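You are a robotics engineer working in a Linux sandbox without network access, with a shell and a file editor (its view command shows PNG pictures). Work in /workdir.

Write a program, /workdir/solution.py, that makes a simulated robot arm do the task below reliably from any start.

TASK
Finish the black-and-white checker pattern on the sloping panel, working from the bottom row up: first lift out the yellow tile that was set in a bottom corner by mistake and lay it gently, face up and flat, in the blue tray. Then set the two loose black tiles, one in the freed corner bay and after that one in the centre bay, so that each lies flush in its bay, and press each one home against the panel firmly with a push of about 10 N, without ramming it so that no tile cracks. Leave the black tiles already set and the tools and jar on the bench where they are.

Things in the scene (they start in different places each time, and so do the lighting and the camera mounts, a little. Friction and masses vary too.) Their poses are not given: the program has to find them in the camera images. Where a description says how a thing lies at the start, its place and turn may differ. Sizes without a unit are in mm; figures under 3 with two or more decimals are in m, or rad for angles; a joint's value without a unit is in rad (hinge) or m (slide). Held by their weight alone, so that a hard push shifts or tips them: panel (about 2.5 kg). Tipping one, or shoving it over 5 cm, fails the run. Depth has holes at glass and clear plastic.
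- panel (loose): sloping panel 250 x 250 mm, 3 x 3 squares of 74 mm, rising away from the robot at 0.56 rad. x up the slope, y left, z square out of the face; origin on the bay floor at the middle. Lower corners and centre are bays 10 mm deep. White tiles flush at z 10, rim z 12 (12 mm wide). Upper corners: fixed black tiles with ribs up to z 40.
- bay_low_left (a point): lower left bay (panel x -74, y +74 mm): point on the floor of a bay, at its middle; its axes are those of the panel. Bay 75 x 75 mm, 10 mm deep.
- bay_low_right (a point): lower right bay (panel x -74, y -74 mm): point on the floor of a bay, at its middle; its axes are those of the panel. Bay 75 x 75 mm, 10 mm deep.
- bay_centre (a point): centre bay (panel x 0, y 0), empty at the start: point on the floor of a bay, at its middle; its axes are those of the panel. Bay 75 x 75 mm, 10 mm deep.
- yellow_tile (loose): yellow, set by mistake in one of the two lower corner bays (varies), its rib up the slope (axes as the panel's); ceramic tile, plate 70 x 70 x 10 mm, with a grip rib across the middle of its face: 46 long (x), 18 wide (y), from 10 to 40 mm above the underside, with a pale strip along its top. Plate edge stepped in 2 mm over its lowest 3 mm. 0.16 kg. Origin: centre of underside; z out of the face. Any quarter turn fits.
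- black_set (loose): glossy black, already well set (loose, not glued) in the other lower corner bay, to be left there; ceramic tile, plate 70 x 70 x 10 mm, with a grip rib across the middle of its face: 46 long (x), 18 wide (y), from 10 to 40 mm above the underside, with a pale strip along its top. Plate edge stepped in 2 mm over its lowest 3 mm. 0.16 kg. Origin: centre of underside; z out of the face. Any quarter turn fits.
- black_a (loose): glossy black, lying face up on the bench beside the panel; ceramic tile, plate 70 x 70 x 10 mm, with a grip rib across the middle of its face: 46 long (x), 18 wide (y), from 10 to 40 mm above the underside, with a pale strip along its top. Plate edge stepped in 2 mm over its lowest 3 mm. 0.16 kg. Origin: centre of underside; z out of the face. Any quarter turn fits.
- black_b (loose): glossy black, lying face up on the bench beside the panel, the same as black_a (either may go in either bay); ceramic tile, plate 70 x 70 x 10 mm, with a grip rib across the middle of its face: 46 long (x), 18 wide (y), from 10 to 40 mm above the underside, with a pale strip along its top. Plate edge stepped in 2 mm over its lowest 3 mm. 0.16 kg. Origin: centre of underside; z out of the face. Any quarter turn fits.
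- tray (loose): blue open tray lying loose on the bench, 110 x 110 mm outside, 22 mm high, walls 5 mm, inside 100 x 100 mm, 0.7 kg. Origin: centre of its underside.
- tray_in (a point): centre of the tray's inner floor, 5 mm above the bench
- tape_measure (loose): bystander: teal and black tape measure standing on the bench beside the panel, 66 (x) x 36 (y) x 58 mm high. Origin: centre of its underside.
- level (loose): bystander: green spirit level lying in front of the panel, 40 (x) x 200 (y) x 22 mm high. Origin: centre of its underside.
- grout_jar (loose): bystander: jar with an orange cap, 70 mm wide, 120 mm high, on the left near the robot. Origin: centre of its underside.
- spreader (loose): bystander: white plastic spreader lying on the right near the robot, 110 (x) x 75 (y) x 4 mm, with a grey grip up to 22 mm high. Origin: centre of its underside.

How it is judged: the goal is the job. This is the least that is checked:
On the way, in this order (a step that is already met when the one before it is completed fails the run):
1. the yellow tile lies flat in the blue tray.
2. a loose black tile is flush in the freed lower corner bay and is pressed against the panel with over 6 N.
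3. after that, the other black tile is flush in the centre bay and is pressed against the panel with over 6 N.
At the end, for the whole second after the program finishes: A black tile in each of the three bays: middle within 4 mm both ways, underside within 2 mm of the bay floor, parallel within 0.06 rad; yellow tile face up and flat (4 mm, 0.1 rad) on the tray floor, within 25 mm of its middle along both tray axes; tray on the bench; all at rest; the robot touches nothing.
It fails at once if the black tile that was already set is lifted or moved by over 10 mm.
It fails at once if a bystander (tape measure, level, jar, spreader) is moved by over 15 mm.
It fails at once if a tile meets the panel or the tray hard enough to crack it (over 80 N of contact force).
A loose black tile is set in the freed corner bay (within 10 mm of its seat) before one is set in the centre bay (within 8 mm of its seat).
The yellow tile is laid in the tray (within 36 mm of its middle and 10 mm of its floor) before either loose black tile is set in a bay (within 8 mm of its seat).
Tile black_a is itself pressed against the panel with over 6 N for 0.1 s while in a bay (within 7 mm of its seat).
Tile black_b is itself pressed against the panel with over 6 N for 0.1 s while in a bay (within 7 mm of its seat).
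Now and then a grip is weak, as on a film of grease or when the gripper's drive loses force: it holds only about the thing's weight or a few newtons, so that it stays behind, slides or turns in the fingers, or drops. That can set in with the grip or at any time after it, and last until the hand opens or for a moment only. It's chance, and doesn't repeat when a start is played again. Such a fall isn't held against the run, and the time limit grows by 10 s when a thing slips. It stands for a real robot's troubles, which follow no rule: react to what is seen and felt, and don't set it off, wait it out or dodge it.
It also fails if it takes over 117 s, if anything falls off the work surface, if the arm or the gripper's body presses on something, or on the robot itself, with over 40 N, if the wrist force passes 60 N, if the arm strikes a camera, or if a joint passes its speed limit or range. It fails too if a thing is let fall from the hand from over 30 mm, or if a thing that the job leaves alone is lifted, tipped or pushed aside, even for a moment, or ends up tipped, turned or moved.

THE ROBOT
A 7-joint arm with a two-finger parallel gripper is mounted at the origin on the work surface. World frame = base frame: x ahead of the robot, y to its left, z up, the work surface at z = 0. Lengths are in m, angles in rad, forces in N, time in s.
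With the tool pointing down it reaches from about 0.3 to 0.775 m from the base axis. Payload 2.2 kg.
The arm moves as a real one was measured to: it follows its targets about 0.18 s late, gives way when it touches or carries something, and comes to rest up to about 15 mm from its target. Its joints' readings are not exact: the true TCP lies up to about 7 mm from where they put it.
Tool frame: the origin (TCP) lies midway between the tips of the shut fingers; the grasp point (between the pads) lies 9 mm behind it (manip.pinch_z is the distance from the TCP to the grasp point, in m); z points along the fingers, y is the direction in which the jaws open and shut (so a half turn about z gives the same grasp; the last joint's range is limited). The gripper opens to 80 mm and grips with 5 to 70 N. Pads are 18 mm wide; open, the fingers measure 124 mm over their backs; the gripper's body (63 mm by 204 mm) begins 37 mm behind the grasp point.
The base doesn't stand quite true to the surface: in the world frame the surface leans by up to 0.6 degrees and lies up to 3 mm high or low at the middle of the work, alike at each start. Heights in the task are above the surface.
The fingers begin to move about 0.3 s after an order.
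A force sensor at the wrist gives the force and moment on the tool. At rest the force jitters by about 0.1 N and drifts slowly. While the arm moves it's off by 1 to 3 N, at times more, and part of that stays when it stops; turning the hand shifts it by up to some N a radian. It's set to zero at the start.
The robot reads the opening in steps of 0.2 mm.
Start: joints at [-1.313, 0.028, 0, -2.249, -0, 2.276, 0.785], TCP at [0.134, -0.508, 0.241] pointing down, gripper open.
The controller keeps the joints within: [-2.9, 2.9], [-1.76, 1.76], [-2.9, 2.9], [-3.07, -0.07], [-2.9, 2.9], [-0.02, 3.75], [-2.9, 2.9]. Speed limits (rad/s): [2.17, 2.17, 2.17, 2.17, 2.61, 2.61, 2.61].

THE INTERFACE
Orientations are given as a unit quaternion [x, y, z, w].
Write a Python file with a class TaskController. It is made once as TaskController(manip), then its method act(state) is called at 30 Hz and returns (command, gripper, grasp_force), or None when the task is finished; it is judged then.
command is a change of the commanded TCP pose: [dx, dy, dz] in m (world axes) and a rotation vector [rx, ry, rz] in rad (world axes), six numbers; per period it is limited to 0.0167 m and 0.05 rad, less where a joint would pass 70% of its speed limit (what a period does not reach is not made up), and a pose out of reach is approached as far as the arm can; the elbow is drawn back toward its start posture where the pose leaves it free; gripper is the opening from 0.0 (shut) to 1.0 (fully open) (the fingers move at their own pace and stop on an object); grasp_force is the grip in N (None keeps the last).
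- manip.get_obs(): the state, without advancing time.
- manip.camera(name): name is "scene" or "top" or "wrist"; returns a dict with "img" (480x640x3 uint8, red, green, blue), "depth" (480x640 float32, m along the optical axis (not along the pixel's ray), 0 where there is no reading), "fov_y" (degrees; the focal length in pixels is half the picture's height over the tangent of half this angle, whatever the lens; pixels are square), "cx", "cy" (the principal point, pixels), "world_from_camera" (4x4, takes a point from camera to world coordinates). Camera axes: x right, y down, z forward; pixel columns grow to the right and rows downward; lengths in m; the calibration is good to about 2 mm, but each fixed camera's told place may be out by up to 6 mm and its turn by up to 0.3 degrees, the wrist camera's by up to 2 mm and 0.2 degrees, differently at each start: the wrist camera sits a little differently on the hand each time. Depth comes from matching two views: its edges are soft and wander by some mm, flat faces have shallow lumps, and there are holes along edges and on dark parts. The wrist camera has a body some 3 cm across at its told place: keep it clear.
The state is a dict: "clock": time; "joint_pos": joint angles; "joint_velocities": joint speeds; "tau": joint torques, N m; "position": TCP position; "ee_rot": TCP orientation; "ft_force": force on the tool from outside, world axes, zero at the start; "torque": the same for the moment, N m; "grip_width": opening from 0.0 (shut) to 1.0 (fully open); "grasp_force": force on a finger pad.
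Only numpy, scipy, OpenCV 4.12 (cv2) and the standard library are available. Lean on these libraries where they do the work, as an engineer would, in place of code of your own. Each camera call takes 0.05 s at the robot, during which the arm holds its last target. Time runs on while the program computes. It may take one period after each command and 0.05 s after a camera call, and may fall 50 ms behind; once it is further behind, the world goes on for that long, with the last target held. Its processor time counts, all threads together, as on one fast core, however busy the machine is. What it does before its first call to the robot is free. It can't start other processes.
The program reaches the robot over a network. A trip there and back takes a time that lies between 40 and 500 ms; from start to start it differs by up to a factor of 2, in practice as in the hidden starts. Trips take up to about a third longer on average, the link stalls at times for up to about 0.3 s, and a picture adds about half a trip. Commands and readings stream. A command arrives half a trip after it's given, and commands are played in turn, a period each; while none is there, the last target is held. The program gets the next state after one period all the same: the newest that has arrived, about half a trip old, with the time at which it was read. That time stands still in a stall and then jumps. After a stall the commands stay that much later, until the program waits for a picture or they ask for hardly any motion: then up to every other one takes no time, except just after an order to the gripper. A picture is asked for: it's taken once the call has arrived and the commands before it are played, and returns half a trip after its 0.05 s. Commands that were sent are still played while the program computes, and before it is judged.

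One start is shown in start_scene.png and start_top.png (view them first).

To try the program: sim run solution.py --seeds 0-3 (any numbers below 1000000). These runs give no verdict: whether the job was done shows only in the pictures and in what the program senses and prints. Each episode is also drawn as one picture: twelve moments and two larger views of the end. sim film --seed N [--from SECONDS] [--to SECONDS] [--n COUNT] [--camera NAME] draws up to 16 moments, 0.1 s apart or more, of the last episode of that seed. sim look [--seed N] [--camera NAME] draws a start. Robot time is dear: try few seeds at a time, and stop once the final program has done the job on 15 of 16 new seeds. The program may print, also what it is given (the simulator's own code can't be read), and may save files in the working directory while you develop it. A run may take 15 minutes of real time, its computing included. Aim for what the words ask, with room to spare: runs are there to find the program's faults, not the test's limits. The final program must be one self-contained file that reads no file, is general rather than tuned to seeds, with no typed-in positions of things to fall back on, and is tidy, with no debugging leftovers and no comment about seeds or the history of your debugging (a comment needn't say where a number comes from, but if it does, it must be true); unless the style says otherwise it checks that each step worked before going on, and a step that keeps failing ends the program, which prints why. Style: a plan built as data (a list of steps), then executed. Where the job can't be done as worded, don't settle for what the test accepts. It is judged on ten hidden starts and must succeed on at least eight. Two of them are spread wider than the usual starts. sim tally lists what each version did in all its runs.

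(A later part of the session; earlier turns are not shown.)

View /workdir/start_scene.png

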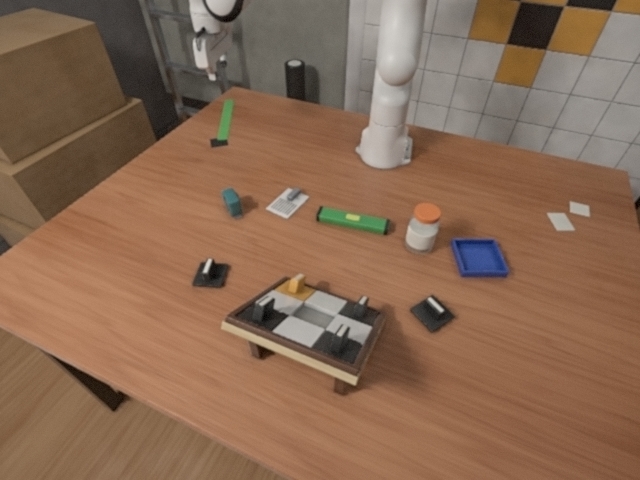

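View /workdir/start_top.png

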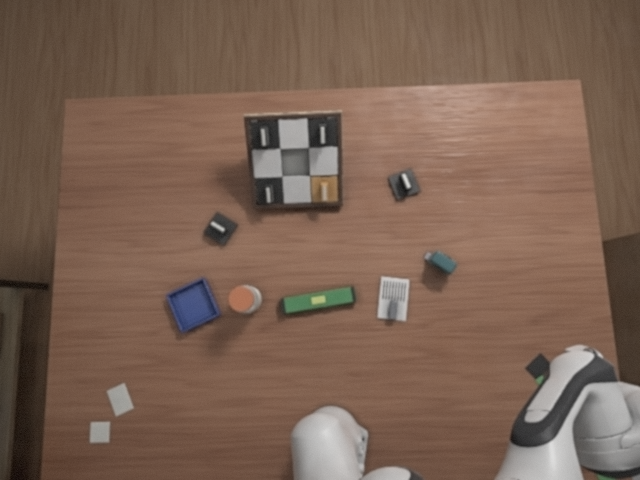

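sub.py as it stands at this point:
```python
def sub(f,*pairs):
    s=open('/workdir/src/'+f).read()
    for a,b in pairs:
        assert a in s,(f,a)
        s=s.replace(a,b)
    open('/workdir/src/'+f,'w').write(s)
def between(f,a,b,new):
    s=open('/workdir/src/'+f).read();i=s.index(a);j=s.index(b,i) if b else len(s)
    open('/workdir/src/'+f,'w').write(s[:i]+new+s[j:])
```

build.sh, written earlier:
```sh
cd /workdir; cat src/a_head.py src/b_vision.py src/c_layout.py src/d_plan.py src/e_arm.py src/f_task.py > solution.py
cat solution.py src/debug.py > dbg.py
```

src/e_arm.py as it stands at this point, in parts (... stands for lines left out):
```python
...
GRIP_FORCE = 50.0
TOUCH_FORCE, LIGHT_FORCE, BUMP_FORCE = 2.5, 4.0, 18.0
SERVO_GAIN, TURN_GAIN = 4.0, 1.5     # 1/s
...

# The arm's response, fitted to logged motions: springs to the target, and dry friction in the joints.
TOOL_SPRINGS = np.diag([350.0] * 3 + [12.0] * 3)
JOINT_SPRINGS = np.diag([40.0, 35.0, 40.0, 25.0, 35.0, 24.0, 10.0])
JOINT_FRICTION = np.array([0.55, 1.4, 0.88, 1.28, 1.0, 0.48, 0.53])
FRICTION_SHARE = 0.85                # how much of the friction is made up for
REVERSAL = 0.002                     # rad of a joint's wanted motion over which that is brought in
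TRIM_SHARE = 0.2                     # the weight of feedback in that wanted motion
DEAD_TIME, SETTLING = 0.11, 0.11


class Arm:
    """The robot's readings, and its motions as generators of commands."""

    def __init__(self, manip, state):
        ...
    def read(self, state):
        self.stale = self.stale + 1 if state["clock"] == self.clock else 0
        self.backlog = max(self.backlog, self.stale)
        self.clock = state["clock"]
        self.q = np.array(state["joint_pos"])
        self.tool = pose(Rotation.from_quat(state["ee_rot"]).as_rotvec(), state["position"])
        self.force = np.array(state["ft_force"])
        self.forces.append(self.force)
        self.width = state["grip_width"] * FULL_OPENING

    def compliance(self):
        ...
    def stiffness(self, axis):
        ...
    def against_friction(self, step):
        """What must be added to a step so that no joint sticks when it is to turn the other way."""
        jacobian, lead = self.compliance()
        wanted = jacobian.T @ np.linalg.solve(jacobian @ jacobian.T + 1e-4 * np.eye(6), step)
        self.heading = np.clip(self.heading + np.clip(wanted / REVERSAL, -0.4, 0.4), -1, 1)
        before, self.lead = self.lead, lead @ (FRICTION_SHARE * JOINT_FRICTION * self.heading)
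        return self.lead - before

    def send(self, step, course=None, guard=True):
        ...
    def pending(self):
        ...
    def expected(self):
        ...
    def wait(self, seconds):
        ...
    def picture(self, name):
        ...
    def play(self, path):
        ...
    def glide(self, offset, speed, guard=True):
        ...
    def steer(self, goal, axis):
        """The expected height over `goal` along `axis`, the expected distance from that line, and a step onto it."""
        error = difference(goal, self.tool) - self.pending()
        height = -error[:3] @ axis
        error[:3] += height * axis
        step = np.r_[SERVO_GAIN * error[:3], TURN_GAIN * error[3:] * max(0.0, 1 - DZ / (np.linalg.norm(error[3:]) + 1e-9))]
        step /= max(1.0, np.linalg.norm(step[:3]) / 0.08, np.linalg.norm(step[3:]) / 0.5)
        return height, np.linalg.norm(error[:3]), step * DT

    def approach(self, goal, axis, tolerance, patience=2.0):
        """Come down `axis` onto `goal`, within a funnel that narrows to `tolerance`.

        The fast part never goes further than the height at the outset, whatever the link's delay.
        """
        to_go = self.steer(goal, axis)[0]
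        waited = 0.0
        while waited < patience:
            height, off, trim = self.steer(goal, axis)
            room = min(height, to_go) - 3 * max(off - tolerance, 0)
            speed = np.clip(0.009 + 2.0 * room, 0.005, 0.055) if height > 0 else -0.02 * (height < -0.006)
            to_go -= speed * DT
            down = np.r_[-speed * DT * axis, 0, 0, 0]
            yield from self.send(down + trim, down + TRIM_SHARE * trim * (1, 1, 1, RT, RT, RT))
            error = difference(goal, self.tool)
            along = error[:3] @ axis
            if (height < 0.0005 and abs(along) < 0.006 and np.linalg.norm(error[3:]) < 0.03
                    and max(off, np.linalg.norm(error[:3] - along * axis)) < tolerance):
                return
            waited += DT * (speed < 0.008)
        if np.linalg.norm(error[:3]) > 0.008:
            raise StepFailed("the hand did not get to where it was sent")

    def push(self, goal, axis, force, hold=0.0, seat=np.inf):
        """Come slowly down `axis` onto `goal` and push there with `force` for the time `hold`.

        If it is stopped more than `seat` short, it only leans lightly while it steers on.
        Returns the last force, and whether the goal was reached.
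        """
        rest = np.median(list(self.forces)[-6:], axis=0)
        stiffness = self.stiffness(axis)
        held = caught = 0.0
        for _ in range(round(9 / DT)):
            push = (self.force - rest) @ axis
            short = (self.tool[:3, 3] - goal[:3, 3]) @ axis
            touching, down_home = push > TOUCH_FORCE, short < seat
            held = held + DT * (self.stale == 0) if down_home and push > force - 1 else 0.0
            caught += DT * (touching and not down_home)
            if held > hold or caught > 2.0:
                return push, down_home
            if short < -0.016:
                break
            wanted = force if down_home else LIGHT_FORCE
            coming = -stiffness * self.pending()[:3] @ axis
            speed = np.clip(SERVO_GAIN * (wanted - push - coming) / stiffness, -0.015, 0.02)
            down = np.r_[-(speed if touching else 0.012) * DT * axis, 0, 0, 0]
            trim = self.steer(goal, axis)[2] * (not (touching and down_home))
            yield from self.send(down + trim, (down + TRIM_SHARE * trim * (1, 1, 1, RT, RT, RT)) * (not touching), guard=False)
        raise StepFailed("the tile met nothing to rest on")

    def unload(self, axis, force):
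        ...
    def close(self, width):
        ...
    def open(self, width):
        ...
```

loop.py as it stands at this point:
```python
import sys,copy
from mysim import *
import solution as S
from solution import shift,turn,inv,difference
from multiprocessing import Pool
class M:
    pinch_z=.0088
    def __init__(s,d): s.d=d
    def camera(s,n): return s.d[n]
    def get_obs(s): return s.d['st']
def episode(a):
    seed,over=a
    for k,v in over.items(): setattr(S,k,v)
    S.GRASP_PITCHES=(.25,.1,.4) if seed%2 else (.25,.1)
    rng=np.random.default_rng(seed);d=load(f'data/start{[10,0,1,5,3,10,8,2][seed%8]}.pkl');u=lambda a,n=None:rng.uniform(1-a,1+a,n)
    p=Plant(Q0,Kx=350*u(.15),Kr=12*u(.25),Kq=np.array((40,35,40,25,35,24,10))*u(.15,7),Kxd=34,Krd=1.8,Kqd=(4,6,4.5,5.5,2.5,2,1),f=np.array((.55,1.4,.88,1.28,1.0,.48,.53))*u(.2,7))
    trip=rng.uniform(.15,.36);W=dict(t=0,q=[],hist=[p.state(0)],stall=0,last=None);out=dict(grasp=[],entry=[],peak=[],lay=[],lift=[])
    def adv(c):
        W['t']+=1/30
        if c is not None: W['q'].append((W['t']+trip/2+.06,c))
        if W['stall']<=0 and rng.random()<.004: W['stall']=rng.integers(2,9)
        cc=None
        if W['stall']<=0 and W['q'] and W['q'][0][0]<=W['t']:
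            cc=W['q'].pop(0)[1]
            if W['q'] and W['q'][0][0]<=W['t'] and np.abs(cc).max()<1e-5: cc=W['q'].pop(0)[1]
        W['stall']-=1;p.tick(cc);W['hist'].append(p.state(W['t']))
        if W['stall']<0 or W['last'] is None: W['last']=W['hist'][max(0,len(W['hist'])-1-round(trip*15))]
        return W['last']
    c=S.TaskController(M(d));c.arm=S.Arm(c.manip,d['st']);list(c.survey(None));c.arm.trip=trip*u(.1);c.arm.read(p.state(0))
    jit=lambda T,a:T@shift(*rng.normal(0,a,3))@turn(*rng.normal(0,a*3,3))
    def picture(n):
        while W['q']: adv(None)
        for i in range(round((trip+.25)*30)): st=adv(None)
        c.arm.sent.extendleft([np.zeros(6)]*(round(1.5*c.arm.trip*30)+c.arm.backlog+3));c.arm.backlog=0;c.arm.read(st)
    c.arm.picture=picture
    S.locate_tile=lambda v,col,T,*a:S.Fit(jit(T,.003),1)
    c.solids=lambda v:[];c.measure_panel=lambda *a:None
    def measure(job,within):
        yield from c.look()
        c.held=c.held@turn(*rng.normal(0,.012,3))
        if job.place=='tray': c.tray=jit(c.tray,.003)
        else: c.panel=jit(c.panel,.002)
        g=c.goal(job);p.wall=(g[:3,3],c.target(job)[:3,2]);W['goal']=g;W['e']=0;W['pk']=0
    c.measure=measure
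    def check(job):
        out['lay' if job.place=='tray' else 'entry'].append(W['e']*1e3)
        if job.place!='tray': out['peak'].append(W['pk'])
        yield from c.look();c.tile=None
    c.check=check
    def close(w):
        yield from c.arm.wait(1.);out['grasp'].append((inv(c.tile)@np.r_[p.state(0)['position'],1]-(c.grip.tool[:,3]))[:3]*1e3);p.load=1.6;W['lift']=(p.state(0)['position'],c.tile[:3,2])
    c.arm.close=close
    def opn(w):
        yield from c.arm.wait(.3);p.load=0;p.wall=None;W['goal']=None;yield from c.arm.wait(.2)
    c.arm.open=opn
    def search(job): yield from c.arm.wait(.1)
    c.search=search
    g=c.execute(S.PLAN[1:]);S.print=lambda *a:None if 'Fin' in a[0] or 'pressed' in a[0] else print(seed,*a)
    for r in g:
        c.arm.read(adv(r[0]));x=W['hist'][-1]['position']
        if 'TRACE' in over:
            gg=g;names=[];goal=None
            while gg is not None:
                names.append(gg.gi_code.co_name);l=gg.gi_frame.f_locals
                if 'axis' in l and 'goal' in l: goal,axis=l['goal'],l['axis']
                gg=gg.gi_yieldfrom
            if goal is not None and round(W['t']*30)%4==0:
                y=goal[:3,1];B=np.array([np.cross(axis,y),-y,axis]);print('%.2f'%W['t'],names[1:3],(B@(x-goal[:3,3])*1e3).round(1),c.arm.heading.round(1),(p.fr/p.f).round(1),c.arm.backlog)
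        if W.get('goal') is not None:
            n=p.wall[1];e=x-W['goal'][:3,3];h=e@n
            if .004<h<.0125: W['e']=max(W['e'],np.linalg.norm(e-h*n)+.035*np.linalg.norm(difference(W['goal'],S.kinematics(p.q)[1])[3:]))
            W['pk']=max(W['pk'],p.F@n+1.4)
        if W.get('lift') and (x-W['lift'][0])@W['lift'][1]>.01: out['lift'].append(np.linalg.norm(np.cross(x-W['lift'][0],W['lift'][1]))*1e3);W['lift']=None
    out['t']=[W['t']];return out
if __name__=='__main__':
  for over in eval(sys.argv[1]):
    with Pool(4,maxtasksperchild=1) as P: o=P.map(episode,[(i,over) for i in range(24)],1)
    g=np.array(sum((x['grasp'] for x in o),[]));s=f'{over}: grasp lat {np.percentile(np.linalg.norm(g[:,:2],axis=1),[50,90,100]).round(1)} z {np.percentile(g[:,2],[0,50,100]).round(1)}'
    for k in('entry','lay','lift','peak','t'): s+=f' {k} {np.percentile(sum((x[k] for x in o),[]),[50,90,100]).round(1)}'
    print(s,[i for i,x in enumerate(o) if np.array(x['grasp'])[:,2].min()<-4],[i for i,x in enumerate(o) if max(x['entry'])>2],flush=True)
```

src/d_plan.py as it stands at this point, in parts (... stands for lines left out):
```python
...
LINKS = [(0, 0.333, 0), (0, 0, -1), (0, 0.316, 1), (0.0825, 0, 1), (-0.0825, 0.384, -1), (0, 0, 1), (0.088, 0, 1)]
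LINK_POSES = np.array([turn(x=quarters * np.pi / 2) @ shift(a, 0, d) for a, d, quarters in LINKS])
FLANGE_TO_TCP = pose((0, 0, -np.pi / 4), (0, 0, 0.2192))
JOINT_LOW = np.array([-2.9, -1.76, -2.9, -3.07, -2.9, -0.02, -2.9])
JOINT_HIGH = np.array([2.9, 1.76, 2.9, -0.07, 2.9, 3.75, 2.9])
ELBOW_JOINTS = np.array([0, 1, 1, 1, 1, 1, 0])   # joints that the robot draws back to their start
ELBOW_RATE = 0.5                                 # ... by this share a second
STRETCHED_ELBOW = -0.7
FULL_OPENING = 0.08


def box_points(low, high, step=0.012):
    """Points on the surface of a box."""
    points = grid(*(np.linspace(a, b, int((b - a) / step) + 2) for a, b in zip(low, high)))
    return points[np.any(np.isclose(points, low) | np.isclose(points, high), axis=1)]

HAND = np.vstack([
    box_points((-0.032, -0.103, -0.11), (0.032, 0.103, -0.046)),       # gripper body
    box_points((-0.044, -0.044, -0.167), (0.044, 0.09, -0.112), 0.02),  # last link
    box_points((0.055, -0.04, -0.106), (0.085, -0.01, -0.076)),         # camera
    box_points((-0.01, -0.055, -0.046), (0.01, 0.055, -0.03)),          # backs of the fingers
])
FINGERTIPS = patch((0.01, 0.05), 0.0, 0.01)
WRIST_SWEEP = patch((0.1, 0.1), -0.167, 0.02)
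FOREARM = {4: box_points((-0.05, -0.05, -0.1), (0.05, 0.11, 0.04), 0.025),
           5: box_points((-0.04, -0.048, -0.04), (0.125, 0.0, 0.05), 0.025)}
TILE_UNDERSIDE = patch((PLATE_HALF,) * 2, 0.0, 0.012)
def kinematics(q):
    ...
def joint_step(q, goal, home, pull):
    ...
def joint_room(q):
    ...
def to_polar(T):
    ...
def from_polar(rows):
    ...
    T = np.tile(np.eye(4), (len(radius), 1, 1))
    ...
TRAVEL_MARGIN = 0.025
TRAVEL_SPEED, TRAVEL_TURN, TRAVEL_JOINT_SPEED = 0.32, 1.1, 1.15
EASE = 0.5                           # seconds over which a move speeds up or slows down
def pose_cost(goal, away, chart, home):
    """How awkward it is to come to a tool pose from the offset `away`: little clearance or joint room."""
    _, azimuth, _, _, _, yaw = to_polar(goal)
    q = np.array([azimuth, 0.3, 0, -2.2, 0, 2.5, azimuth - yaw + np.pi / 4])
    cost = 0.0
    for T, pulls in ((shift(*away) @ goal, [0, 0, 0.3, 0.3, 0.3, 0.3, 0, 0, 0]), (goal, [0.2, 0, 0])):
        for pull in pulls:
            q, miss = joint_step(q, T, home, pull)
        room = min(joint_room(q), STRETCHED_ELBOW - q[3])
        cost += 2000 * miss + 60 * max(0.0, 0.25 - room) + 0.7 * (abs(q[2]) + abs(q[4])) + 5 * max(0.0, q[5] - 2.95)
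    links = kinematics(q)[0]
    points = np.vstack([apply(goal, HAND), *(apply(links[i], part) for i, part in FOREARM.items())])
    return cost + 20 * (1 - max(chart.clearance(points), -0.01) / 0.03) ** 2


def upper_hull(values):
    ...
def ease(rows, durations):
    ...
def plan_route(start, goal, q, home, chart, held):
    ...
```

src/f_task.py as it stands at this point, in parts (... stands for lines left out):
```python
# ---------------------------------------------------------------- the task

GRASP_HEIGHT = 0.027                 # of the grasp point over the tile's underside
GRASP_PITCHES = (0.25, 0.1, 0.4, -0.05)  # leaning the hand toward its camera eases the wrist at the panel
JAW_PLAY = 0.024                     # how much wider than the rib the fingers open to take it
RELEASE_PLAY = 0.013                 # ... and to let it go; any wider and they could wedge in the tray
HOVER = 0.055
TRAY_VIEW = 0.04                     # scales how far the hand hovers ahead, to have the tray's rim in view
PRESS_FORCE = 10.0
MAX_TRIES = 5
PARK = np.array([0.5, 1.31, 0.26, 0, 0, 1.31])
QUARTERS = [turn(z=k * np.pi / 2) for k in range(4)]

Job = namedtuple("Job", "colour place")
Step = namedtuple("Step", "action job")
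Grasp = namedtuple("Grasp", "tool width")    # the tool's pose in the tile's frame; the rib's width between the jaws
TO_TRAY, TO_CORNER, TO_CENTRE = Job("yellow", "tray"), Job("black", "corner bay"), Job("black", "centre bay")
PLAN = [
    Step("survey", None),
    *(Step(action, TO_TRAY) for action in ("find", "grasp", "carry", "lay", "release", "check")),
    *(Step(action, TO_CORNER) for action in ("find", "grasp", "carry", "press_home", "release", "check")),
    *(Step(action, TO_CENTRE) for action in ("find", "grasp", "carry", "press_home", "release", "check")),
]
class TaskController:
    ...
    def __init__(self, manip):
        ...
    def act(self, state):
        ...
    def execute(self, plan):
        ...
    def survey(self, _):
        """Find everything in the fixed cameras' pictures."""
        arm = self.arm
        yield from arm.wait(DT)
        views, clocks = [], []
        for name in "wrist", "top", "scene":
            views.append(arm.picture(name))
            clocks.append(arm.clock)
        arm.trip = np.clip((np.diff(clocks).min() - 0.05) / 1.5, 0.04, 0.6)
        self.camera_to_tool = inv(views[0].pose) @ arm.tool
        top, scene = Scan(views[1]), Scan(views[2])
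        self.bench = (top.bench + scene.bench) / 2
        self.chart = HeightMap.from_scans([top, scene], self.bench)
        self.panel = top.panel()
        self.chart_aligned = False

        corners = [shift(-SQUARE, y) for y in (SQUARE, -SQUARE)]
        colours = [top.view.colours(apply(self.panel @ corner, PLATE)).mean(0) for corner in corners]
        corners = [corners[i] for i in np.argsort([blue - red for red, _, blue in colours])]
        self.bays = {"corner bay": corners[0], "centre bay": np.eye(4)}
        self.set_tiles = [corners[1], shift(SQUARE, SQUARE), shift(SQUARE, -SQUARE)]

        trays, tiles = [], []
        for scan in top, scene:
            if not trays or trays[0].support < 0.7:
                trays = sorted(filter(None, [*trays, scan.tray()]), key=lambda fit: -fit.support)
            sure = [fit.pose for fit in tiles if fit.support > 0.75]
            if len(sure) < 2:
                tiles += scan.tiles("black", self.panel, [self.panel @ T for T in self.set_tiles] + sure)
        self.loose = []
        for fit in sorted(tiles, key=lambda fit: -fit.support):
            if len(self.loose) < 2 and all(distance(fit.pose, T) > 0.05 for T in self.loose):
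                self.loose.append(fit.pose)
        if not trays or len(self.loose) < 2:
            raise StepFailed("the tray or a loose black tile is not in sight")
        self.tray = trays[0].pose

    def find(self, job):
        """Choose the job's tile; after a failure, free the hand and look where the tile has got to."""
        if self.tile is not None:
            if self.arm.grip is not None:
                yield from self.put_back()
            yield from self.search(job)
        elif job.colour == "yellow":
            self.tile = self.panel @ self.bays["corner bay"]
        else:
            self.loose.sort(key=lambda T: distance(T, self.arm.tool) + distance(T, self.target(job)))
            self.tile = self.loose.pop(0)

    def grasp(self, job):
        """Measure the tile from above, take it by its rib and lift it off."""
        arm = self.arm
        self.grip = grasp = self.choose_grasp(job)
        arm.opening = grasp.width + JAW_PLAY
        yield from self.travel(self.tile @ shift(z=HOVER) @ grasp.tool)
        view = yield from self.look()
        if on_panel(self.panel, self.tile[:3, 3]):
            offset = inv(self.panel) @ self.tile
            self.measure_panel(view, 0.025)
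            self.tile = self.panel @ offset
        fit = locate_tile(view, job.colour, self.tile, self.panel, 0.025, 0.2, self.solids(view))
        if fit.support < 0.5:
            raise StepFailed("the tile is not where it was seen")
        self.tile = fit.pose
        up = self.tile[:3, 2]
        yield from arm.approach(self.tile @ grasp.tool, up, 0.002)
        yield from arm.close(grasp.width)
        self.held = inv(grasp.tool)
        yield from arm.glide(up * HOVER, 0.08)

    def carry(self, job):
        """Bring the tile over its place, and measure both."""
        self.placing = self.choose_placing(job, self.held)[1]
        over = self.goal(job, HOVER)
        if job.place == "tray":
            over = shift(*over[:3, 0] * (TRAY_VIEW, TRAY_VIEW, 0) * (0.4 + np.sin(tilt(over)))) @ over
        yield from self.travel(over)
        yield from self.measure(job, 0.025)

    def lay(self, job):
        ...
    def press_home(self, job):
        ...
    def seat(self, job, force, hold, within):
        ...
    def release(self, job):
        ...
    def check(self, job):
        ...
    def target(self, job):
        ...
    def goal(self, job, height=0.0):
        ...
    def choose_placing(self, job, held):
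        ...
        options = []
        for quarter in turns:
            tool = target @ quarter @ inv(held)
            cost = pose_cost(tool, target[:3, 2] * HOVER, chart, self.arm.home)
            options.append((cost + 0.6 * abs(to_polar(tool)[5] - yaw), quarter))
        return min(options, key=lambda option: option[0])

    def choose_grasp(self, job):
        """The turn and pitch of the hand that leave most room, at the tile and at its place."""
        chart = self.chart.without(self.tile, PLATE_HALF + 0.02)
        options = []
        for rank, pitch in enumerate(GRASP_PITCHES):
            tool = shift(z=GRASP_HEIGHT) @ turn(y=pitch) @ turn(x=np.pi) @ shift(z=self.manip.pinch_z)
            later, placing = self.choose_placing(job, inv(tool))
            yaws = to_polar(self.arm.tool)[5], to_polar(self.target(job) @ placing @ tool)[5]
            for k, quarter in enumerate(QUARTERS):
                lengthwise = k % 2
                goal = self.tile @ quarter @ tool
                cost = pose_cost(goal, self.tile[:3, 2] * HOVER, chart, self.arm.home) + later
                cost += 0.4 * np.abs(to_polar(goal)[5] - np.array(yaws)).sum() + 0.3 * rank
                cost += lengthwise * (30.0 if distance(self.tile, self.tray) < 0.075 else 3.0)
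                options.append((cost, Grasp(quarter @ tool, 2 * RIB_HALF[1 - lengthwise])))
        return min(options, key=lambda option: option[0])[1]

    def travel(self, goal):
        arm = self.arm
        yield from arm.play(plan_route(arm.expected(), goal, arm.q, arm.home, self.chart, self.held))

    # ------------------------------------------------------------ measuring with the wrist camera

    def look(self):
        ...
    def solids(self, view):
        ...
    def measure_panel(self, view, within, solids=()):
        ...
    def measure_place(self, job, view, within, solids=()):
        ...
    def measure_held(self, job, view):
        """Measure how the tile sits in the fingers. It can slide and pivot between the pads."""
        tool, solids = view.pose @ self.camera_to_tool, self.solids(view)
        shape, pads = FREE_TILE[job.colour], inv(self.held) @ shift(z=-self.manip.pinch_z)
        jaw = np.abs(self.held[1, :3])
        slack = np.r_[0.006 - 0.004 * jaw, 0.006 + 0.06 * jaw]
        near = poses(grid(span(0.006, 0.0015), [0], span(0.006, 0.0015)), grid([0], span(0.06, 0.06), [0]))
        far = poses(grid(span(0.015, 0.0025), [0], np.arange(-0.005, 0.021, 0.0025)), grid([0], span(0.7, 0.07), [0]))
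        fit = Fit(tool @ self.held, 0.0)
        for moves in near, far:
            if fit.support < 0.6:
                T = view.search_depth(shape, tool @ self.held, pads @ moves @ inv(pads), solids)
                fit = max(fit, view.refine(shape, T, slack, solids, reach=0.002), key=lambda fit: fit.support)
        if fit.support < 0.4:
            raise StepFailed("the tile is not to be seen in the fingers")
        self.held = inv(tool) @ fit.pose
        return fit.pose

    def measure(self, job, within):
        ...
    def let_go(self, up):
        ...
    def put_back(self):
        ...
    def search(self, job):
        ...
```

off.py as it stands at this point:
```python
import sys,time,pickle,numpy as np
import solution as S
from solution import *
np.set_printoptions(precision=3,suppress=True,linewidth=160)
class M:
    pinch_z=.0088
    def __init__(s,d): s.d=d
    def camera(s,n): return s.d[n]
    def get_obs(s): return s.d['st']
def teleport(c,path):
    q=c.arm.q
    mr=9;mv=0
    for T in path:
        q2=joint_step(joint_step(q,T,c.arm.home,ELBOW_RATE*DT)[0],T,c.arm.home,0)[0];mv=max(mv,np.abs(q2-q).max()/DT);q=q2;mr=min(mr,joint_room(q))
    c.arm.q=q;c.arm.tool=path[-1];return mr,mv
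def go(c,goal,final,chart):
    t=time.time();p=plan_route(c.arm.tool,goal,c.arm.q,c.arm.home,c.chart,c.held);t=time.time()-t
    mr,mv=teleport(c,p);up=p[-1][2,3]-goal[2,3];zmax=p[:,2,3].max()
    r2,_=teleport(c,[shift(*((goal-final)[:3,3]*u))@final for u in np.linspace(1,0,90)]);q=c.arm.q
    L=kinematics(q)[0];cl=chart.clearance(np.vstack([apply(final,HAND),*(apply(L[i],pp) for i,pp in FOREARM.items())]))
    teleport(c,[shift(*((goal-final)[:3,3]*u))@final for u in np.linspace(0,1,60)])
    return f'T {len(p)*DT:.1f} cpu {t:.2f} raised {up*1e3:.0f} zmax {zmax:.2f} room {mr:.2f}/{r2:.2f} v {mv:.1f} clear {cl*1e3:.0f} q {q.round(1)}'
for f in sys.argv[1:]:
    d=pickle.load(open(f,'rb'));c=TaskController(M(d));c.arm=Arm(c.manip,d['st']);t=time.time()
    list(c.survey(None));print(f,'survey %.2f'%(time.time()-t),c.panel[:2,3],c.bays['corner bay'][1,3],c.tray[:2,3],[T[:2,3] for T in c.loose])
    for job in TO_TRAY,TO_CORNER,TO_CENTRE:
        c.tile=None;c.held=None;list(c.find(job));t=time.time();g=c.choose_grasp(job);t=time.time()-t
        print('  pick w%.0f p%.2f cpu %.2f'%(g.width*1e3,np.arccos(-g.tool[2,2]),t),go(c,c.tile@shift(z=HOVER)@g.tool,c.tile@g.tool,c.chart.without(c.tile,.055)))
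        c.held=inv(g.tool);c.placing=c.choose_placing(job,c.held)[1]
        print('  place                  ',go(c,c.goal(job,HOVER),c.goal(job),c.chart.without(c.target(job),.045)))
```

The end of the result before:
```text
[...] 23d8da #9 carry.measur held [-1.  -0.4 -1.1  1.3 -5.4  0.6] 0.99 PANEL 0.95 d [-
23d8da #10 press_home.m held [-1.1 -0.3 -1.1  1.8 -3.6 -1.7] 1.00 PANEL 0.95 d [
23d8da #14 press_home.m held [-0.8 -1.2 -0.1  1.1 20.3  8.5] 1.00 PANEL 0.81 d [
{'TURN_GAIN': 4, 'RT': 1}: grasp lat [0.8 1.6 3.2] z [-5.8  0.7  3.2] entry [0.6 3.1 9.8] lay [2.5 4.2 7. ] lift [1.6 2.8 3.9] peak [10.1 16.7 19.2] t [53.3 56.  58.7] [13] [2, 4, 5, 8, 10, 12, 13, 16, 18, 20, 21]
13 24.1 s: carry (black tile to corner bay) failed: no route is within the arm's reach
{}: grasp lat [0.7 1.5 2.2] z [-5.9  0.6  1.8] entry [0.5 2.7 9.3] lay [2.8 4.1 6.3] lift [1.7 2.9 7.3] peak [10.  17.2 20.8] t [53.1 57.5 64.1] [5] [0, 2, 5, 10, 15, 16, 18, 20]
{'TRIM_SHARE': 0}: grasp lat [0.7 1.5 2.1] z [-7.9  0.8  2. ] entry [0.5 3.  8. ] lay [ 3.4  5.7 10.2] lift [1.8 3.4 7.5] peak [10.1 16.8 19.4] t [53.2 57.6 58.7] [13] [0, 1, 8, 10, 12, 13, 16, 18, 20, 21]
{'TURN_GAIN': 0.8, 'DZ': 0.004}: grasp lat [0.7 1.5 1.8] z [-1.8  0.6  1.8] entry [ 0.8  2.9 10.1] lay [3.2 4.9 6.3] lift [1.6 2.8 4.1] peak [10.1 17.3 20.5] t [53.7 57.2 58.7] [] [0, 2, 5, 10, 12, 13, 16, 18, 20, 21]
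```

```bash
cd /workdir; python - <<'E'
from sub import *
sub('e_arm.py',('''        wanted = jacobian.T @ np.linalg.solve(jacobian @ jacobian.T + 1e-4 * np.eye(6), step)
''','''        drift = NS * self.speeds * DT
        wanted = drift + jacobian.T @ np.linalg.solve(jacobian @ jacobian.T + 1e-4 * np.eye(6), step - jacobian @ drift)
'''),('''        self.tool = pose(Rot''','''        self.speeds = np.array(state["joint_velocities"])
        self.tool = pose(Rot'''),("DZ=0.0","DZ=0.0\nNS=0"))
s=open('loop.py').read()
s=s.replace("        if job.place!='tray': out['peak'].append(W['pk'])","        if job.place!='tray':\n            out['peak'].append(W['pk'])\n            if 'V' in over: print(seed,job.place[:3],'pitch %.2f e %.1f pk %.1f'%(np.arccos(-c.grip.tool[2,2]),W['e']*1e3,W['pk']),p.q.round(1),'trip %.2f'%trip)")
open('loop.py','w').write(s)
E
sh build.sh; OMP_NUM_THREADS=1 python loop.py "[dict(V=1),dict(NS=1),dict(NS=2,TRIM_SHARE=.35)]" | sort -k6 -n
```

```text
13 24.1 s: carry (black tile to corner bay) failed: no route is within the arm's reach
{'NS': 2, 'TRIM_SHARE': 0.35}: grasp lat [0.6 1.5 3.7] z [-3.6  1.   2. ] entry [1.1 2.3 4. ] lay [2.1 3.5 4.1] lift [1.3 2.5 6.4] peak [10.2 14.7 16.6] t [52.9 56.8 58.4] [] [2, 4, 7, 12, 13, 16, 17]
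19 cor pitch 0.40 e 0.1 pk 9.8 [ 0.3  0.2 -0.1 -2.8 -0.   3.1  1. ] trip 0.24
21 cen pitch 0.25 e 0.2 pk 10.6 [ 0.1  0.2 -0.1 -2.5 -0.   3.1  0.9] trip 0.20
5 cen pitch 0.25 e 0.2 pk 10.2 [ 0.   0.2 -0.1 -2.5  0.   3.1  0.8] trip 0.23
0 cen pitch 0.25 e 0.3 pk 9.9 [-0.   0.2 -0.1 -2.5 -0.   3.   0.8] trip 0.33
14 cen pitch 0.25 e 0.3 pk 9.8 [-0.1  0.3  0.1 -2.4  0.1  3.   0.5] trip 0.20
16 cen pitch 0.25 e 0.3 pk 10.0 [-0.   0.2 -0.1 -2.5  0.   3.1  0.8] trip 0.29
3 cor pitch 0.40 e 0.3 pk 10.4 [ 0.4  0.1 -0.2 -2.8 -0.1  3.1  1.1] trip 0.21
4 cen pitch 0.25 e 0.3 pk 9.7 [-0.2  0.2  0.2 -2.4  0.1  3.   0.6] trip 0.35
8 cen pitch 0.25 e 0.3 pk 10.3 [-0.1  0.2 -0.  -2.5  0.1  3.1  0.8] trip 0.20
10 cen pitch 0.25 e 0.4 pk 12.5 [ 0.1  0.1  0.1 -2.6 -0.   3.   0.8] trip 0.18
11 cor pitch 0.40 e 0.4 pk 10.1 [ 0.3  0.1 -0.2 -2.8 -0.1  3.1  1.1] trip 0.29
15 cor pitch 0.25 e 0.4 pk 9.6 [ 0.1  0.4 -0.1 -2.2 -0.1  3.   1.1] trip 0.23
23 cor pitch 0.25 e 0.4 pk 9.8 [ 0.   0.4 -0.  -2.2 -0.1  3.   1. ] trip 0.26
1 cor pitch 0.40 e 0.5 pk 9.8 [ 0.4  0.2 -0.1 -2.6 -0.2  2.8  1.5] trip 0.18
12 cen pitch 0.25 e 0.5 pk 9.7 [-0.3  0.2  0.2 -2.5  0.1  3.   0.5] trip 0.25
14 cor pitch 0.25 e 0.5 pk 9.7 [ 0.   0.3  0.1 -2.6  0.   3.2  0.7] trip 0.20
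17 cen pitch 0.25 e 0.5 pk 9.9 [ 0.6  0.1 -0.4 -2.6 -0.3  3.   1.5] trip 0.27
17 cor pitch 0.40 e 0.5 pk 10.0 [ 0.4  0.2 -0.1 -2.6 -0.2  2.9  1.6] trip 0.27
4 cor pitch 0.25 e 0.5 pk 14.3 [-0.4  0.3  0.2 -2.5  0.4  3.1  0.2] trip 0.35
7 cor pitch 0.25 e 0.5 pk 9.8 [ 0.1  0.5 -0.1 -2.3 -0.1  3.   1.1] trip 0.36
9 cor pitch 0.40 e 0.5 pk 10.0 [ 0.4  0.2 -0.1 -2.6 -0.3  2.9  1.6] trip 0.22
18 cen pitch 0.25 e 0.6 pk 10.2 [ 0.1  0.2  0.1 -2.6 -0.   3.1  0.8] trip 0.30
6 cen pitch 0.25 e 0.6 pk 9.7 [-0.1  0.3  0.1 -2.4  0.2  3.   0.5] trip 0.16
1 cen pitch 0.25 e 0.8 pk 9.8 [ 0.6  0.1 -0.4 -2.6 -0.4  3.   1.5] trip 0.18
11 cen pitch 0.25 e 0.8 pk 10.3 [ 0.4  0.2 -0.2 -2.6 -0.3  3.   1.4] trip 0.29
13 cen pitch 0.25 e 0.8 pk 11.6 [ 0.1  0.2 -0.2 -2.5 -0.1  3.   0.9] trip 0.26
15 cen pitch 0.10 e 0.8 pk 9.6 [ 0.3  0.5 -0.2 -2.  -0.2  3.   1.3] trip 0.23
19 cen pitch 0.25 e 0.8 pk 11.1 [ 0.7  0.2 -0.5 -2.6 -0.5  3.1  1.6] trip 0.24
2 cen pitch 0.25 e 0.8 pk 9.9 [ 0.3  0.2 -0.1 -2.6 -0.1  3.1  1. ] trip 0.35
20 cen pitch 0.25 e 0.8 pk 9.7 [-0.2  0.3  0.1 -2.4  0.   3.   0.7] trip 0.32
7 cen pitch 0.10 e 0.8 pk 9.9 [ 0.3  0.5 -0.2 -2.1 -0.1  3.   1.2] trip 0.36
22 cen pitch 0.25 e 0.9 pk 9.9 [-0.2  0.3  0.1 -2.4  0.2  3.   0.4] trip 0.24
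22 cor pitch 0.25 e 1.0 pk 10.0 [ 0.2  0.3 -0.1 -2.6  0.   3.2  0.8] trip 0.24
9 cen pitch 0.25 e 1.0 pk 10.2 [ 0.7  0.1 -0.6 -2.6 -0.4  3.   1.6] trip 0.22
3 cen pitch 0.25 e 1.1 pk 10.8 [ 0.6  0.2 -0.4 -2.6 -0.4  3.1  1.5] trip 0.21
21 cor pitch 0.25 e 1.4 pk 19.6 [ 0.3  0.3 -0.3 -2.7 -0.2  3.2  1.2] trip 0.20
6 cor pitch 0.25 e 1.5 pk 9.6 [-0.1  0.3  0.2 -2.6  0.   3.2  0.7] trip 0.16
{'NS': 1}: grasp lat [0.7 1.5 2.5] z [-5.8  0.8  2.1] entry [1.4 2.6 3.9] lay [2.5 3.6 5.1] lift [1.3 2.5 6.9] peak [10.2 15.3 22.3] t [52.8 56.2 58.2] [5] [2, 5, 7, 8, 10, 13, 14, 16, 17, 18]
{'V': 1}: grasp lat [0.7 1.5 2.2] z [-5.9  0.7  1.7] entry [0.8 2.7 9.3] lay [2.8 4.1 6.3] lift [1.6 2.7 4.2] peak [10.1 17.2 20.8] t [53.1 57.4 62.6] [5] [0, 2, 5, 10, 16, 18, 20]
13 cor pitch 0.25 e 1.6 pk 10.6 [ 0.4  0.2 -0.3 -2.7 -0.   3.2  1. ] trip 0.26
8 cor pitch 0.25 e 1.6 pk 16.9 [ 0.5  0.2 -0.4 -2.7 -0.2  3.2  1.2] trip 0.20
12 cor pitch 0.25 e 1.7 pk 12.1 [-0.5  0.3  0.3 -2.6  0.4  3.1  0.2] trip 0.25
23 cen pitch 0.10 e 1.7 pk 9.7 [ 0.3  0.5 -0.2 -2.  -0.2  2.9  1.2] trip 0.26
0 cor pitch 0.25 e 2.7 pk 19.5 [ 0.6  0.2 -0.6 -2.7 -0.2  3.2  1.2] trip 0.33
20 cor pitch 0.25 e 2.7 pk 15.6 [-0.5  0.3  0.3 -2.6  0.4  3.1  0.2] trip 0.32
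5 cor pitch 0.25 e 2.8 pk 16.6 [ 0.6  0.2 -0.5 -2.7 -0.2  3.2  1.2] trip 0.23
16 cor pitch 0.25 e 4.3 pk 18.1 [ 0.5  0.2 -0.5 -2.7 -0.2  3.2  1.2] trip 0.29
10 cor pitch 0.25 e 4.4 pk 16.6 [-0.6  0.2  0.7 -2.8  0.4  3.2  0.3] trip 0.18
18 cor pitch 0.25 e 7.6 pk 20.8 [-0.4  0.2  0.5 -2.8  0.2  3.3  0.5] trip 0.30
2 cor pitch 0.25 e 9.3 pk 17.9 [-0.6  0.2  0.7 -2.8  0.3  3.3  0.4] trip 0.35
```

```bash
cd /workdir; python - <<'E'
from sub import *
sub('e_arm.py',('''        drift = NS * self.speeds * DT
        wanted = drift + jacobian.T @ np.linalg.solve(jacobian @ jacobian.T + 1e-4 * np.eye(6), step - jacobian @ drift)
''','''        wanted = jacobian.T @ np.linalg.solve(jacobian @ jacobian.T + 1e-4 * np.eye(6), step)
'''),('''        self.speeds = np.array(state["joint_velocities"])
''',''),("\nDZ=0.0\nNS=0\nRT=0.0",""),(" * max(0.0, 1 - DZ / (np.linalg.norm(error[3:]) + 1e-9))",""),
("TRIM_SHARE * trim * (1, 1, 1, RT, RT, RT))","TRIM_SHARE * trim)"),
("TRIM_SHARE = 0.2                     # the weight of feedback in that wanted motion","TRIM_SHARE = np.repeat([0.2, 0.0], 3)  # the weight of feedback in that wanted motion"))
sub('d_plan.py',("        cost += 2000 * miss + 60 * max(0.0, 0.25 - room) + 0.7 * (abs(q[2]) + abs(q[4])) + 5 * max(0.0, q[5] - 2.95)\n",
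"        cost += 2000 * miss + 60 * max(0.0, 0.25 - room) + 0.7 * (abs(q[2]) + abs(q[4]))\n        cost += 60 * max(0.0, q[5] - STEADY_WRIST) ** 2\n"),
("STRETCHED_ELBOW = -0.7\n","STRETCHED_ELBOW = -0.7\nSTEADY_WRIST = 2.85                              # as joint 6 nears a half turn, the elbow begins to wander\n"))
sub('f_task.py',("GRASP_PITCHES = (0.25, 0.1, 0.4, -0.05)","GRASP_PITCHES = (0.25, 0.1, 0.4, -0.05, 0.5)"),
("TRAY_VIEW = 0.04                     # scales how far the hand hovers ahead, to have the tray's rim in view\n",""),
('''        over = self.goal(job, HOVER)
        if job.place == "tray":
            over = shift(*over[:3, 0] * (TRAY_VIEW, TRAY_VIEW, 0) * (0.4 + np.sin(tilt(over)))) @ over
        yield from self.travel(over)
''','''        half = TRAY_HALF if job.place == "tray" else BAY_HALF
        yield from self.travel(self.viewpoint(self.target(job), self.goal(job), half))
'''),
("self.travel(self.tile @ shift(z=HOVER) @ grasp.tool)","self.travel(self.viewpoint(self.tile, self.tile @ grasp.tool, PLATE_HALF))"),
("        self.grip = grasp = self.choose_grasp(job)\n","        self.grip = grasp = self.choose_grasp(job, self.tile)[1]\n"),
('''            self.loose.sort(key=lambda T: distance(T, self.arm.tool) + distance(T, self.target(job)))
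''','''            if len(self.loose) == 2:
                self.loose.sort(key=lambda T: self.choose_grasp(job, T)[0] - self.choose_grasp(TO_CENTRE, T)[0])
'''),
("        self.camera_to_tool = inv(views[0].pose) @ arm.tool\n","        self.camera_to_tool = inv(views[0].pose) @ arm.tool\n        self.top_ray = np.array([0, -views[0].centre[1] / views[0].focal, 1])\n"),
("    def travel(self, goal):",'''    def viewpoint(self, place, goal, half):
        """The tool pose over `goal` from which the wrist camera sees well past the edge of a thing at `place`."""
        over = shift(z=HOVER) @ inv(place) @ goal
        camera = over @ inv(self.camera_to_tool)
        ray = camera[:3, :3] @ self.top_ray
        ahead = over[:3, 0] * (1, 1, 0) / np.linalg.norm(over[:2, 0])
        seen_to = (camera[:3, 3] - ray * camera[2, 3] / ray[2]) @ ahead
        return place @ shift(*ahead * max(0.0, half + 0.02 - seen_to)) @ over

    def travel(self, goal):'''),
('''                fit = max(fit, view.refine(''','''                T = view.search(shape, T, pads @ sideways @ inv(pads), 0.001, solids)
                fit = max(fit, view.refine('''),
("        fit = Fit(tool @ self.held, 0.0)\n","        sideways = poses(grid([0], span(0.003, 0.0005), [0]), np.zeros((1, 3)))\n        fit = Fit(tool @ self.held, 0.0)\n"))
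between('f_task.py','    def choose_grasp','    def viewpoint','''    def choose_grasp(self, job, tile):
        """The cost and the Grasp whose turn and pitch leave most room, at the tile and at its place."""
        chart = self.chart.without(tile, PLATE_HALF + 0.02)
        best = np.inf, None
        for rank, pitch in enumerate(GRASP_PITCHES):
            tool = shift(z=GRASP_HEIGHT) @ turn(y=pitch) @ turn(x=np.pi) @ shift(z=self.manip.pinch_z)
            later, placing = self.choose_placing(job, inv(tool))
            yaws = np.array([to_polar(T)[5] for T in (self.arm.tool, self.target(job) @ placing @ tool)])
            for k, quarter in enumerate(QUARTERS):
                goal, lengthwise = tile @ quarter @ tool, k % 2
                cost = later + 0.3 * rank + 0.4 * np.abs(to_polar(goal)[5] - yaws).sum()
                cost += lengthwise * (30.0 if distance(tile, self.tray) < 0.075 else 3.0)
                if cost < best[0]:
                    cost += pose_cost(goal, tile[:3, 2] * HOVER, chart, self.arm.home)
                if cost < best[0]:
                    best = cost, Grasp(quarter @ tool, 2 * RIB_HALF[1 - lengthwise])
        return best

''')
s=open('off.py').read().replace("g=c.choose_grasp(job)","g=c.choose_grasp(job,c.tile)[1]").replace("c.tile@shift(z=HOVER)@g.tool","c.viewpoint(c.tile,c.tile@g.tool,.035)").replace("c.goal(job,HOVER)","c.viewpoint(c.target(job),c.goal(job),.055 if job.place=='tray' else .0375)").replace("for f in sys.argv[1:]:","for f in sys.argv[1:] if __name__=='__main__' else []:")
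open('off.py','w').write(s)
E
sh build.sh; cat > stress.py <<'E'
from off import *
import re,copy
from multiprocessing import Pool
def run(i):
    d=pickle.load(open(f'data/start{i}.pkl','rb'));c=TaskController(M(d));c.arm=Arm(c.manip,d['st']);list(c.survey(None))
    base=c.chart
    for T in c.loose: base=base.without(T,.06)
    base=base.without(c.tray,.075);rng=np.random.default_rng(i);q0,t0=c.arm.q,c.arm.tool;out=[]
    def free(r):
        while 1:
            a=rng.uniform(-.9,.9);rr=rng.uniform(.38,.76);p=np.array([rr*np.cos(a),rr*np.sin(a),0]);p[2]=plane_z(c.bench,p)
            if abs(p[1])>.2 and p[0]>.3 and c.chart.grown(r).at(p)<r+.022: return pose((0,0,rng.uniform(0,6.28)),p)
    for n in range(8):
        c.chart=HeightMap(base.heights.copy(),base.origin);c.tray=free(.09);c.chart.add_tile(c.tray);c.loose=[]
        for k in range(2): c.loose.append(free(.065));c.chart.add_tile(c.loose[-1])
        c.arm.q,c.arm.tool=q0,t0
        try:
          for job in TO_TRAY,TO_CORNER,TO_CENTRE:
            c.tile=None;c.held=None;list(c.find(job));g=c.choose_grasp(job,c.tile)[1];tag=f'{i}.{n} {job.place[:3]} tile {c.tile[:2,3]} w{g.width*1e3:.0f} p{np.arccos(-g.tool[2,2]):.2f} '
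            out.append(tag+'pick '+go(c,c.viewpoint(c.tile,c.tile@g.tool,.035),c.tile@g.tool,c.chart.without(c.tile,.055)))
            c.held=inv(g.tool);c.placing=c.choose_placing(job,c.held)[1]
            out.append(tag+'plac '+go(c,c.viewpoint(c.target(job),c.goal(job),.055 if job.place=='tray' else .0375),c.goal(job),c.chart.without(c.target(job),.045)))
        except StepFailed as e: out.append(tag+f'FAIL held={c.held is not None} tray {c.tray[:2,3]} q {c.arm.q}')
    return out
if __name__=='__main__':
  with Pool(4) as p: o=sum(p.map(run,range(12)),[])
  print(len(o))
  for l in o:
    if 'FAIL' in l: print(l);continue
    r=[float(x) for x in re.search(r'room (\S+)/(\S+) v (\S+) clear (\S+)',l).groups()];T=float(re.search(r' T (\S+)',l).group(1))
    q=[float(x) for x in re.search(r'q \[(.*)\]',l).group(1).split()]
    if min(r[:2])<.1 or r[2]>1.45 or r[3]<14 or T>4.5 or q[5]>3.15: print(l)
E
OMP_NUM_THREADS=1 python stress.py; OMP_NUM_THREADS=1 python rev.py 333291 | grep held
```

```text
576
1.4 cor tile [ 0.417 -0.48 ] w46 p0.50 pick T 4.9 cpu 0.04 raised 0 zmax 0.20 room 0.61/0.91 v 1.0 clear 30 q [-1.   0.9  0.1 -1.6  0.5  2.2  1.6]
3.6 cen tile [ 0.543 -0.248] w18 p0.25 pick T 1.7 cpu 0.02 raised 0 zmax 0.12 room 0.58/1.06 v 0.8 clear 12 q [-0.5  0.7  0.  -1.8  0.2  2.3  1.3]
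8.0 tra tile [0.519 0.042] w18 p0.25 pick T 2.8 cpu 0.03 raised 1 zmax 0.24 room 0.38/0.40 v 1.1 clear 30 q [ 0.1  0.4  0.  -2.5 -0.1  3.2  0.8]
10.1 cen tile [0.477 0.281] w46 p0.25 pick T 1.3 cpu 0.02 raised 0 zmax 0.10 room 0.49/1.04 v 0.7 clear 13 q [ 0.4  0.6  0.1 -2.   0.1  2.4  1.3]
10.7 cor tile [ 0.698 -0.265] w46 p0.50 pick T 1.0 cpu 0.03 raised 53 zmax 0.12 room 0.68/0.69 v 0.4 clear 5 q [-0.7  1.1  0.3 -1.3  0.3  2.3  2.2]
333291 #4 carry.measur held [-1.6  2.4 -0.3  4.5 -0.3  1.4] 1.00 TRAY 0.81 d [ 0.   0.4 -1.5] 0.13s
333291 #7 carry.measur held [-2.7  1.9 -1.1 -7.5 15.9  3.9] 0.92 PANEL 0.98 d [-0. -0. -0.] 0.16s
333291 #8 press_home.m held [ -2.8   1.7  -1.  -10.2  19.9   5.7] 0.96 PANEL 0.97 d [-0.   0.  -0.1] 0.17s
333291 #9 press_home.s held [-2.7  1.9 -1.1 -6.8 18.4  4.9] 0.92 PANEL 1.00 d [0.  0.  0.1] 0.15s
333291 #10 press_home.m held [-2.8  1.7 -1.1 -8.5 19.3  5.8] 0.96 PANEL 0.94 d [0. 0. 0.] 0.16s
333291 #13 carry.measur held [-1.7  1.8 -0.5 -4.5 12.1  8.1] 0.92 PANEL 0.88 d [ 0. -0.  0.] 0.14s
333291 #14 press_home.m held [-2.   1.9 -0.3 -2.4 19.4  1. ] 1.00 PANEL 0.88 d [-0.  0. -0.] 0.13s
```

```bash
cd /workdir; python - <<'E'
from sub import *
sub('d_plan.py',("    return cost + 20 * (1 - max(chart.clearance(points), -0.01) / 0.03) ** 2\n","    return cost + np.interp(chart.clearance(points), (-0.03, 0.0, 0.01, 0.018, 0.03), (200, 80, 20, 4, 0))\n"))
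sub('f_task.py',('''        arm.opening = grasp.width + JAW_PLAY
''','''        arm.opening = grasp.width + JAW_PLAY
        print("DBG grasp", round(grasp.width * 1e3), np.arccos(-grasp.tool[2, 2]).round(2), self.tile[:2, 3].round(3))
'''))
E
sh build.sh; sim run dbg.py --seeds 1,10,12-15
```

```text
seed 1: ran (62.6 s, 3.5 s of it while the program computed)
  peaks (forces smoothed over 0.04 s; joint_speed as a share of its limit): {'wrist_N': 12.25, 'joint_speed': 0.53}
  printed:
    DBG grasp 46 0.25 [0.472 0.031]
    DBG slip [-2.4 -1.1 -1.1  3.3 -1.1 -1.2]
    20.5 s: yellow tile in the tray: 1.8 mm off the middle, 0.9 mm high, tilted 0.007 rad
    DBG grasp 18 0.5 [0.539 0.403]
    DBG slip [ 2.1 -2.1  1.  15.  12.4  0.6]
    35.9 s: pressed with 9.5 N
    38.3 s: black tile in the corner bay: 3.0 mm off the middle, 0.1 mm high, tilted 0.003 rad
    DBG grasp 18 0.4 [ 0.554 -0.39 ]
    41.5 s: grasp (black tile to centre bay) failed: the tile is not where it was seen
    DBG grasp 18 0.4 [ 0.553 -0.398]
    DBG slip [  0.7  -1.8   2.1   7.8  -3.5 -11. ]
    58.4 s: pressed with 13.1 N
    60.9 s: black tile in the centre bay: 2.9 mm off the middle, 0.0 mm high, tilted 0.005 rad
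    Finished after 60.9 s
    log 303cef trip 0.28
seed 10: ran (68.71 s, 2.44 s of it while the program computed)
  peaks (forces smoothed over 0.04 s; joint_speed as a share of its limit): {'wrist_N': 10.25, 'joint_speed': 0.55}
  printed:
    DBG grasp 18 0.4 [0.497 0.022]
    DBG slip [ 2.4 -2.2  2.2  1.1 -3.9 -1.5]
    18.4 s: yellow tile in the tray: 1.8 mm off the middle, 1.1 mm high, tilted 0.005 rad
    DBG grasp 18 0.5 [0.45  0.435]
    DBG slip [ 1.1 -2.  -0.1 -5.4  4.6 -1.3]
    35.4 s: pressed with 9.6 N
    38.0 s: black tile in the corner bay: 2.8 mm off the middle, -0.1 mm high, tilted 0.006 rad
    DBG grasp 18 0.25 [ 0.681 -0.216]
    45.9 s: grasp (black tile to centre bay) failed: the tile slipped out of the fingers
    DBG grasp 18 0.25 [ 0.681 -0.226]
    DBG slip [ 2.2 -2.1  2.   1.  -8.  -0.8]
    64.8 s: pressed with 9.5 N
    67.2 s: black tile in the centre bay: 2.7 mm off the middle, 0.0 mm high, tilted 0.001 rad
    Finished after 67.2 s
    log 333291 trip 0.24
seed 12: ran (54.09 s, 1.99 s of it while the program computed)
  peaks (forces smoothed over 0.04 s; joint_speed as a share of its limit): {'wrist_N': 13.48, 'joint_speed': 0.5}
  printed:
    DBG grasp 18 0.4 [0.556 0.131]
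    DBG slip [  1.7  -0.8  -1.1  -7.5 -11.8   7.2]
    18.3 s: yellow tile in the tray: 2.0 mm off the middle, 1.0 mm high, tilted 0.009 rad
    DBG grasp 18 0.4 [0.387 0.237]
    DBG slip [  1.9  -1.   -0.7   2.3 -15.7  -0.7]
    32.3 s: pressed with 9.6 N
    34.7 s: black tile in the corner bay: 2.9 mm off the middle, -0.1 mm high, tilted 0.007 rad
    DBG grasp 46 0.25 [ 0.532 -0.334]
    DBG slip [-0.9 -1.2  1.3 -0.4 -6.1 18.5]
    49.8 s: pressed with 9.7 N
    52.4 s: black tile in the centre bay: 2.9 mm off the middle, 0.1 mm high, tilted 0.007 rad
    Finished after 52.4 s
    log a4844c trip 0.24
seed 13: ran (50.37 s, 2.32 s of it while the program computed)
  peaks (forces smoothed over 0.04 s; joint_speed as a share of its limit): {'wrist_N': 9.64, 'joint_speed': 0.53}
  printed:
    DBG grasp 18 0.4 [ 0.497 -0.03 ]
    DBG slip [ 1.5 -0.1  0.1  2.1  7.9  0.5]
    16.2 s: yellow tile in the tray: 2.1 mm off the middle, 1.2 mm high, tilted 0.005 rad
    DBG grasp 18 0.5 [0.532 0.315]
    DBG slip [ 1.5  0.1  1.1  2.7  9.1 -2.6]
    32.4 s: pressed with 9.5 N
    34.5 s: black tile in the corner bay: 2.9 mm off the middle, -0.1 mm high, tilted 0.004 rad
    DBG grasp 18 0.25 [0.413 0.198]
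    DBG slip [ 1.9  0.2  0.5 11.8  2.9  4.1]
    46.7 s: pressed with 10.1 N
    48.8 s: black tile in the centre bay: 2.6 mm off the middle, 0.2 mm high, tilted 0.003 rad
    Finished after 48.8 s
    log b455b4 trip 0.15
seed 14: ran (72.17 s, 2.66 s of it while the program computed)
  peaks (forces smoothed over 0.04 s; joint_speed as a share of its limit): {'wrist_N': 18.12, 'joint_speed': 0.54}
  printed:
    DBG grasp 18 0.5 [ 0.457 -0.152]
    DBG slip [-0.1 -0.3 -0.6  2.4 19.2 -2.8]
    18.0 s: yellow tile in the tray: 1.9 mm off the middle, 0.9 mm high, tilted 0.010 rad
    DBG grasp 18 0.5 [ 0.519 -0.283]
    26.8 s: carry (black tile to corner bay) failed: the tile slipped out of the fingers
    DBG grasp 18 0.5 [ 0.501 -0.259]
    36.2 s: grasp (black tile to corner bay) failed: the tile slipped out of the fingers
    DBG grasp 18 0.5 [ 0.505 -0.262]
    DBG slip [-0.5  0.4  1.4 -1.9 -4.9 -1.1]
    52.5 s: pressed with 12.1 N
    55.0 s: black tile in the corner bay: 2.9 mm off the middle, -0.1 mm high, tilted 0.004 rad
    DBG grasp 18 0.25 [ 0.68  -0.227]
    DBG slip [ 0.1 -0.1  1.4  4.5  0.  -2.7]
    68.1 s: pressed with 14.7 N
    70.6 s: black tile in the centre bay: 2.8 mm off the middle, -0.0 mm high, tilted 0.001 rad
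    Finished after 70.6 s
    log dc2b75 trip 0.24
seed 15: ran (55.68 s, 1.73 s of it while the program computed)
  peaks (forces smoothed over 0.04 s; joint_speed as a share of its limit): {'wrist_N': 9.87, 'joint_speed': 0.51}
  printed:
    DBG grasp 18 0.4 [0.545 0.22 ]
    DBG slip [  0.8  -2.6   0.3  -9.9   7.4 -12. ]
    19.1 s: yellow tile in the tray: 2.2 mm off the middle, 1.2 mm high, tilted 0.009 rad
    DBG grasp 18 0.4 [ 0.362 -0.276]
    DBG slip [  0.9  -2.5   0.2   1.3 -15.2  -0.9]
    35.1 s: pressed with 10.3 N
    37.9 s: black tile in the corner bay: 2.8 mm off the middle, -0.1 mm high, tilted 0.006 rad
    DBG grasp 18 0.25 [ 0.552 -0.346]
    DBG slip [ 1.  -2.3  1.3 11.1  1.2 -2.4]
    51.8 s: pressed with 9.4 N
    54.1 s: black tile in the centre bay: 2.8 mm off the middle, 0.1 mm high, tilted 0.006 rad
    Finished after 54.1 s
    log 7ec96b trip 0.23
seed 1 drawn, picture: /workdir/pics/film_28_1.png
seed 10 drawn, picture: /workdir/pics/film_28_10.png
seed 12 drawn, picture: /workdir/pics/film_28_12.png
seed 13 drawn, picture: /workdir/pics/film_28_13.png
seed 14 drawn, picture: /workdir/pics/film_28_14.png
seed 15 drawn, picture: /workdir/pics/film_28_15.png
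6 run
```

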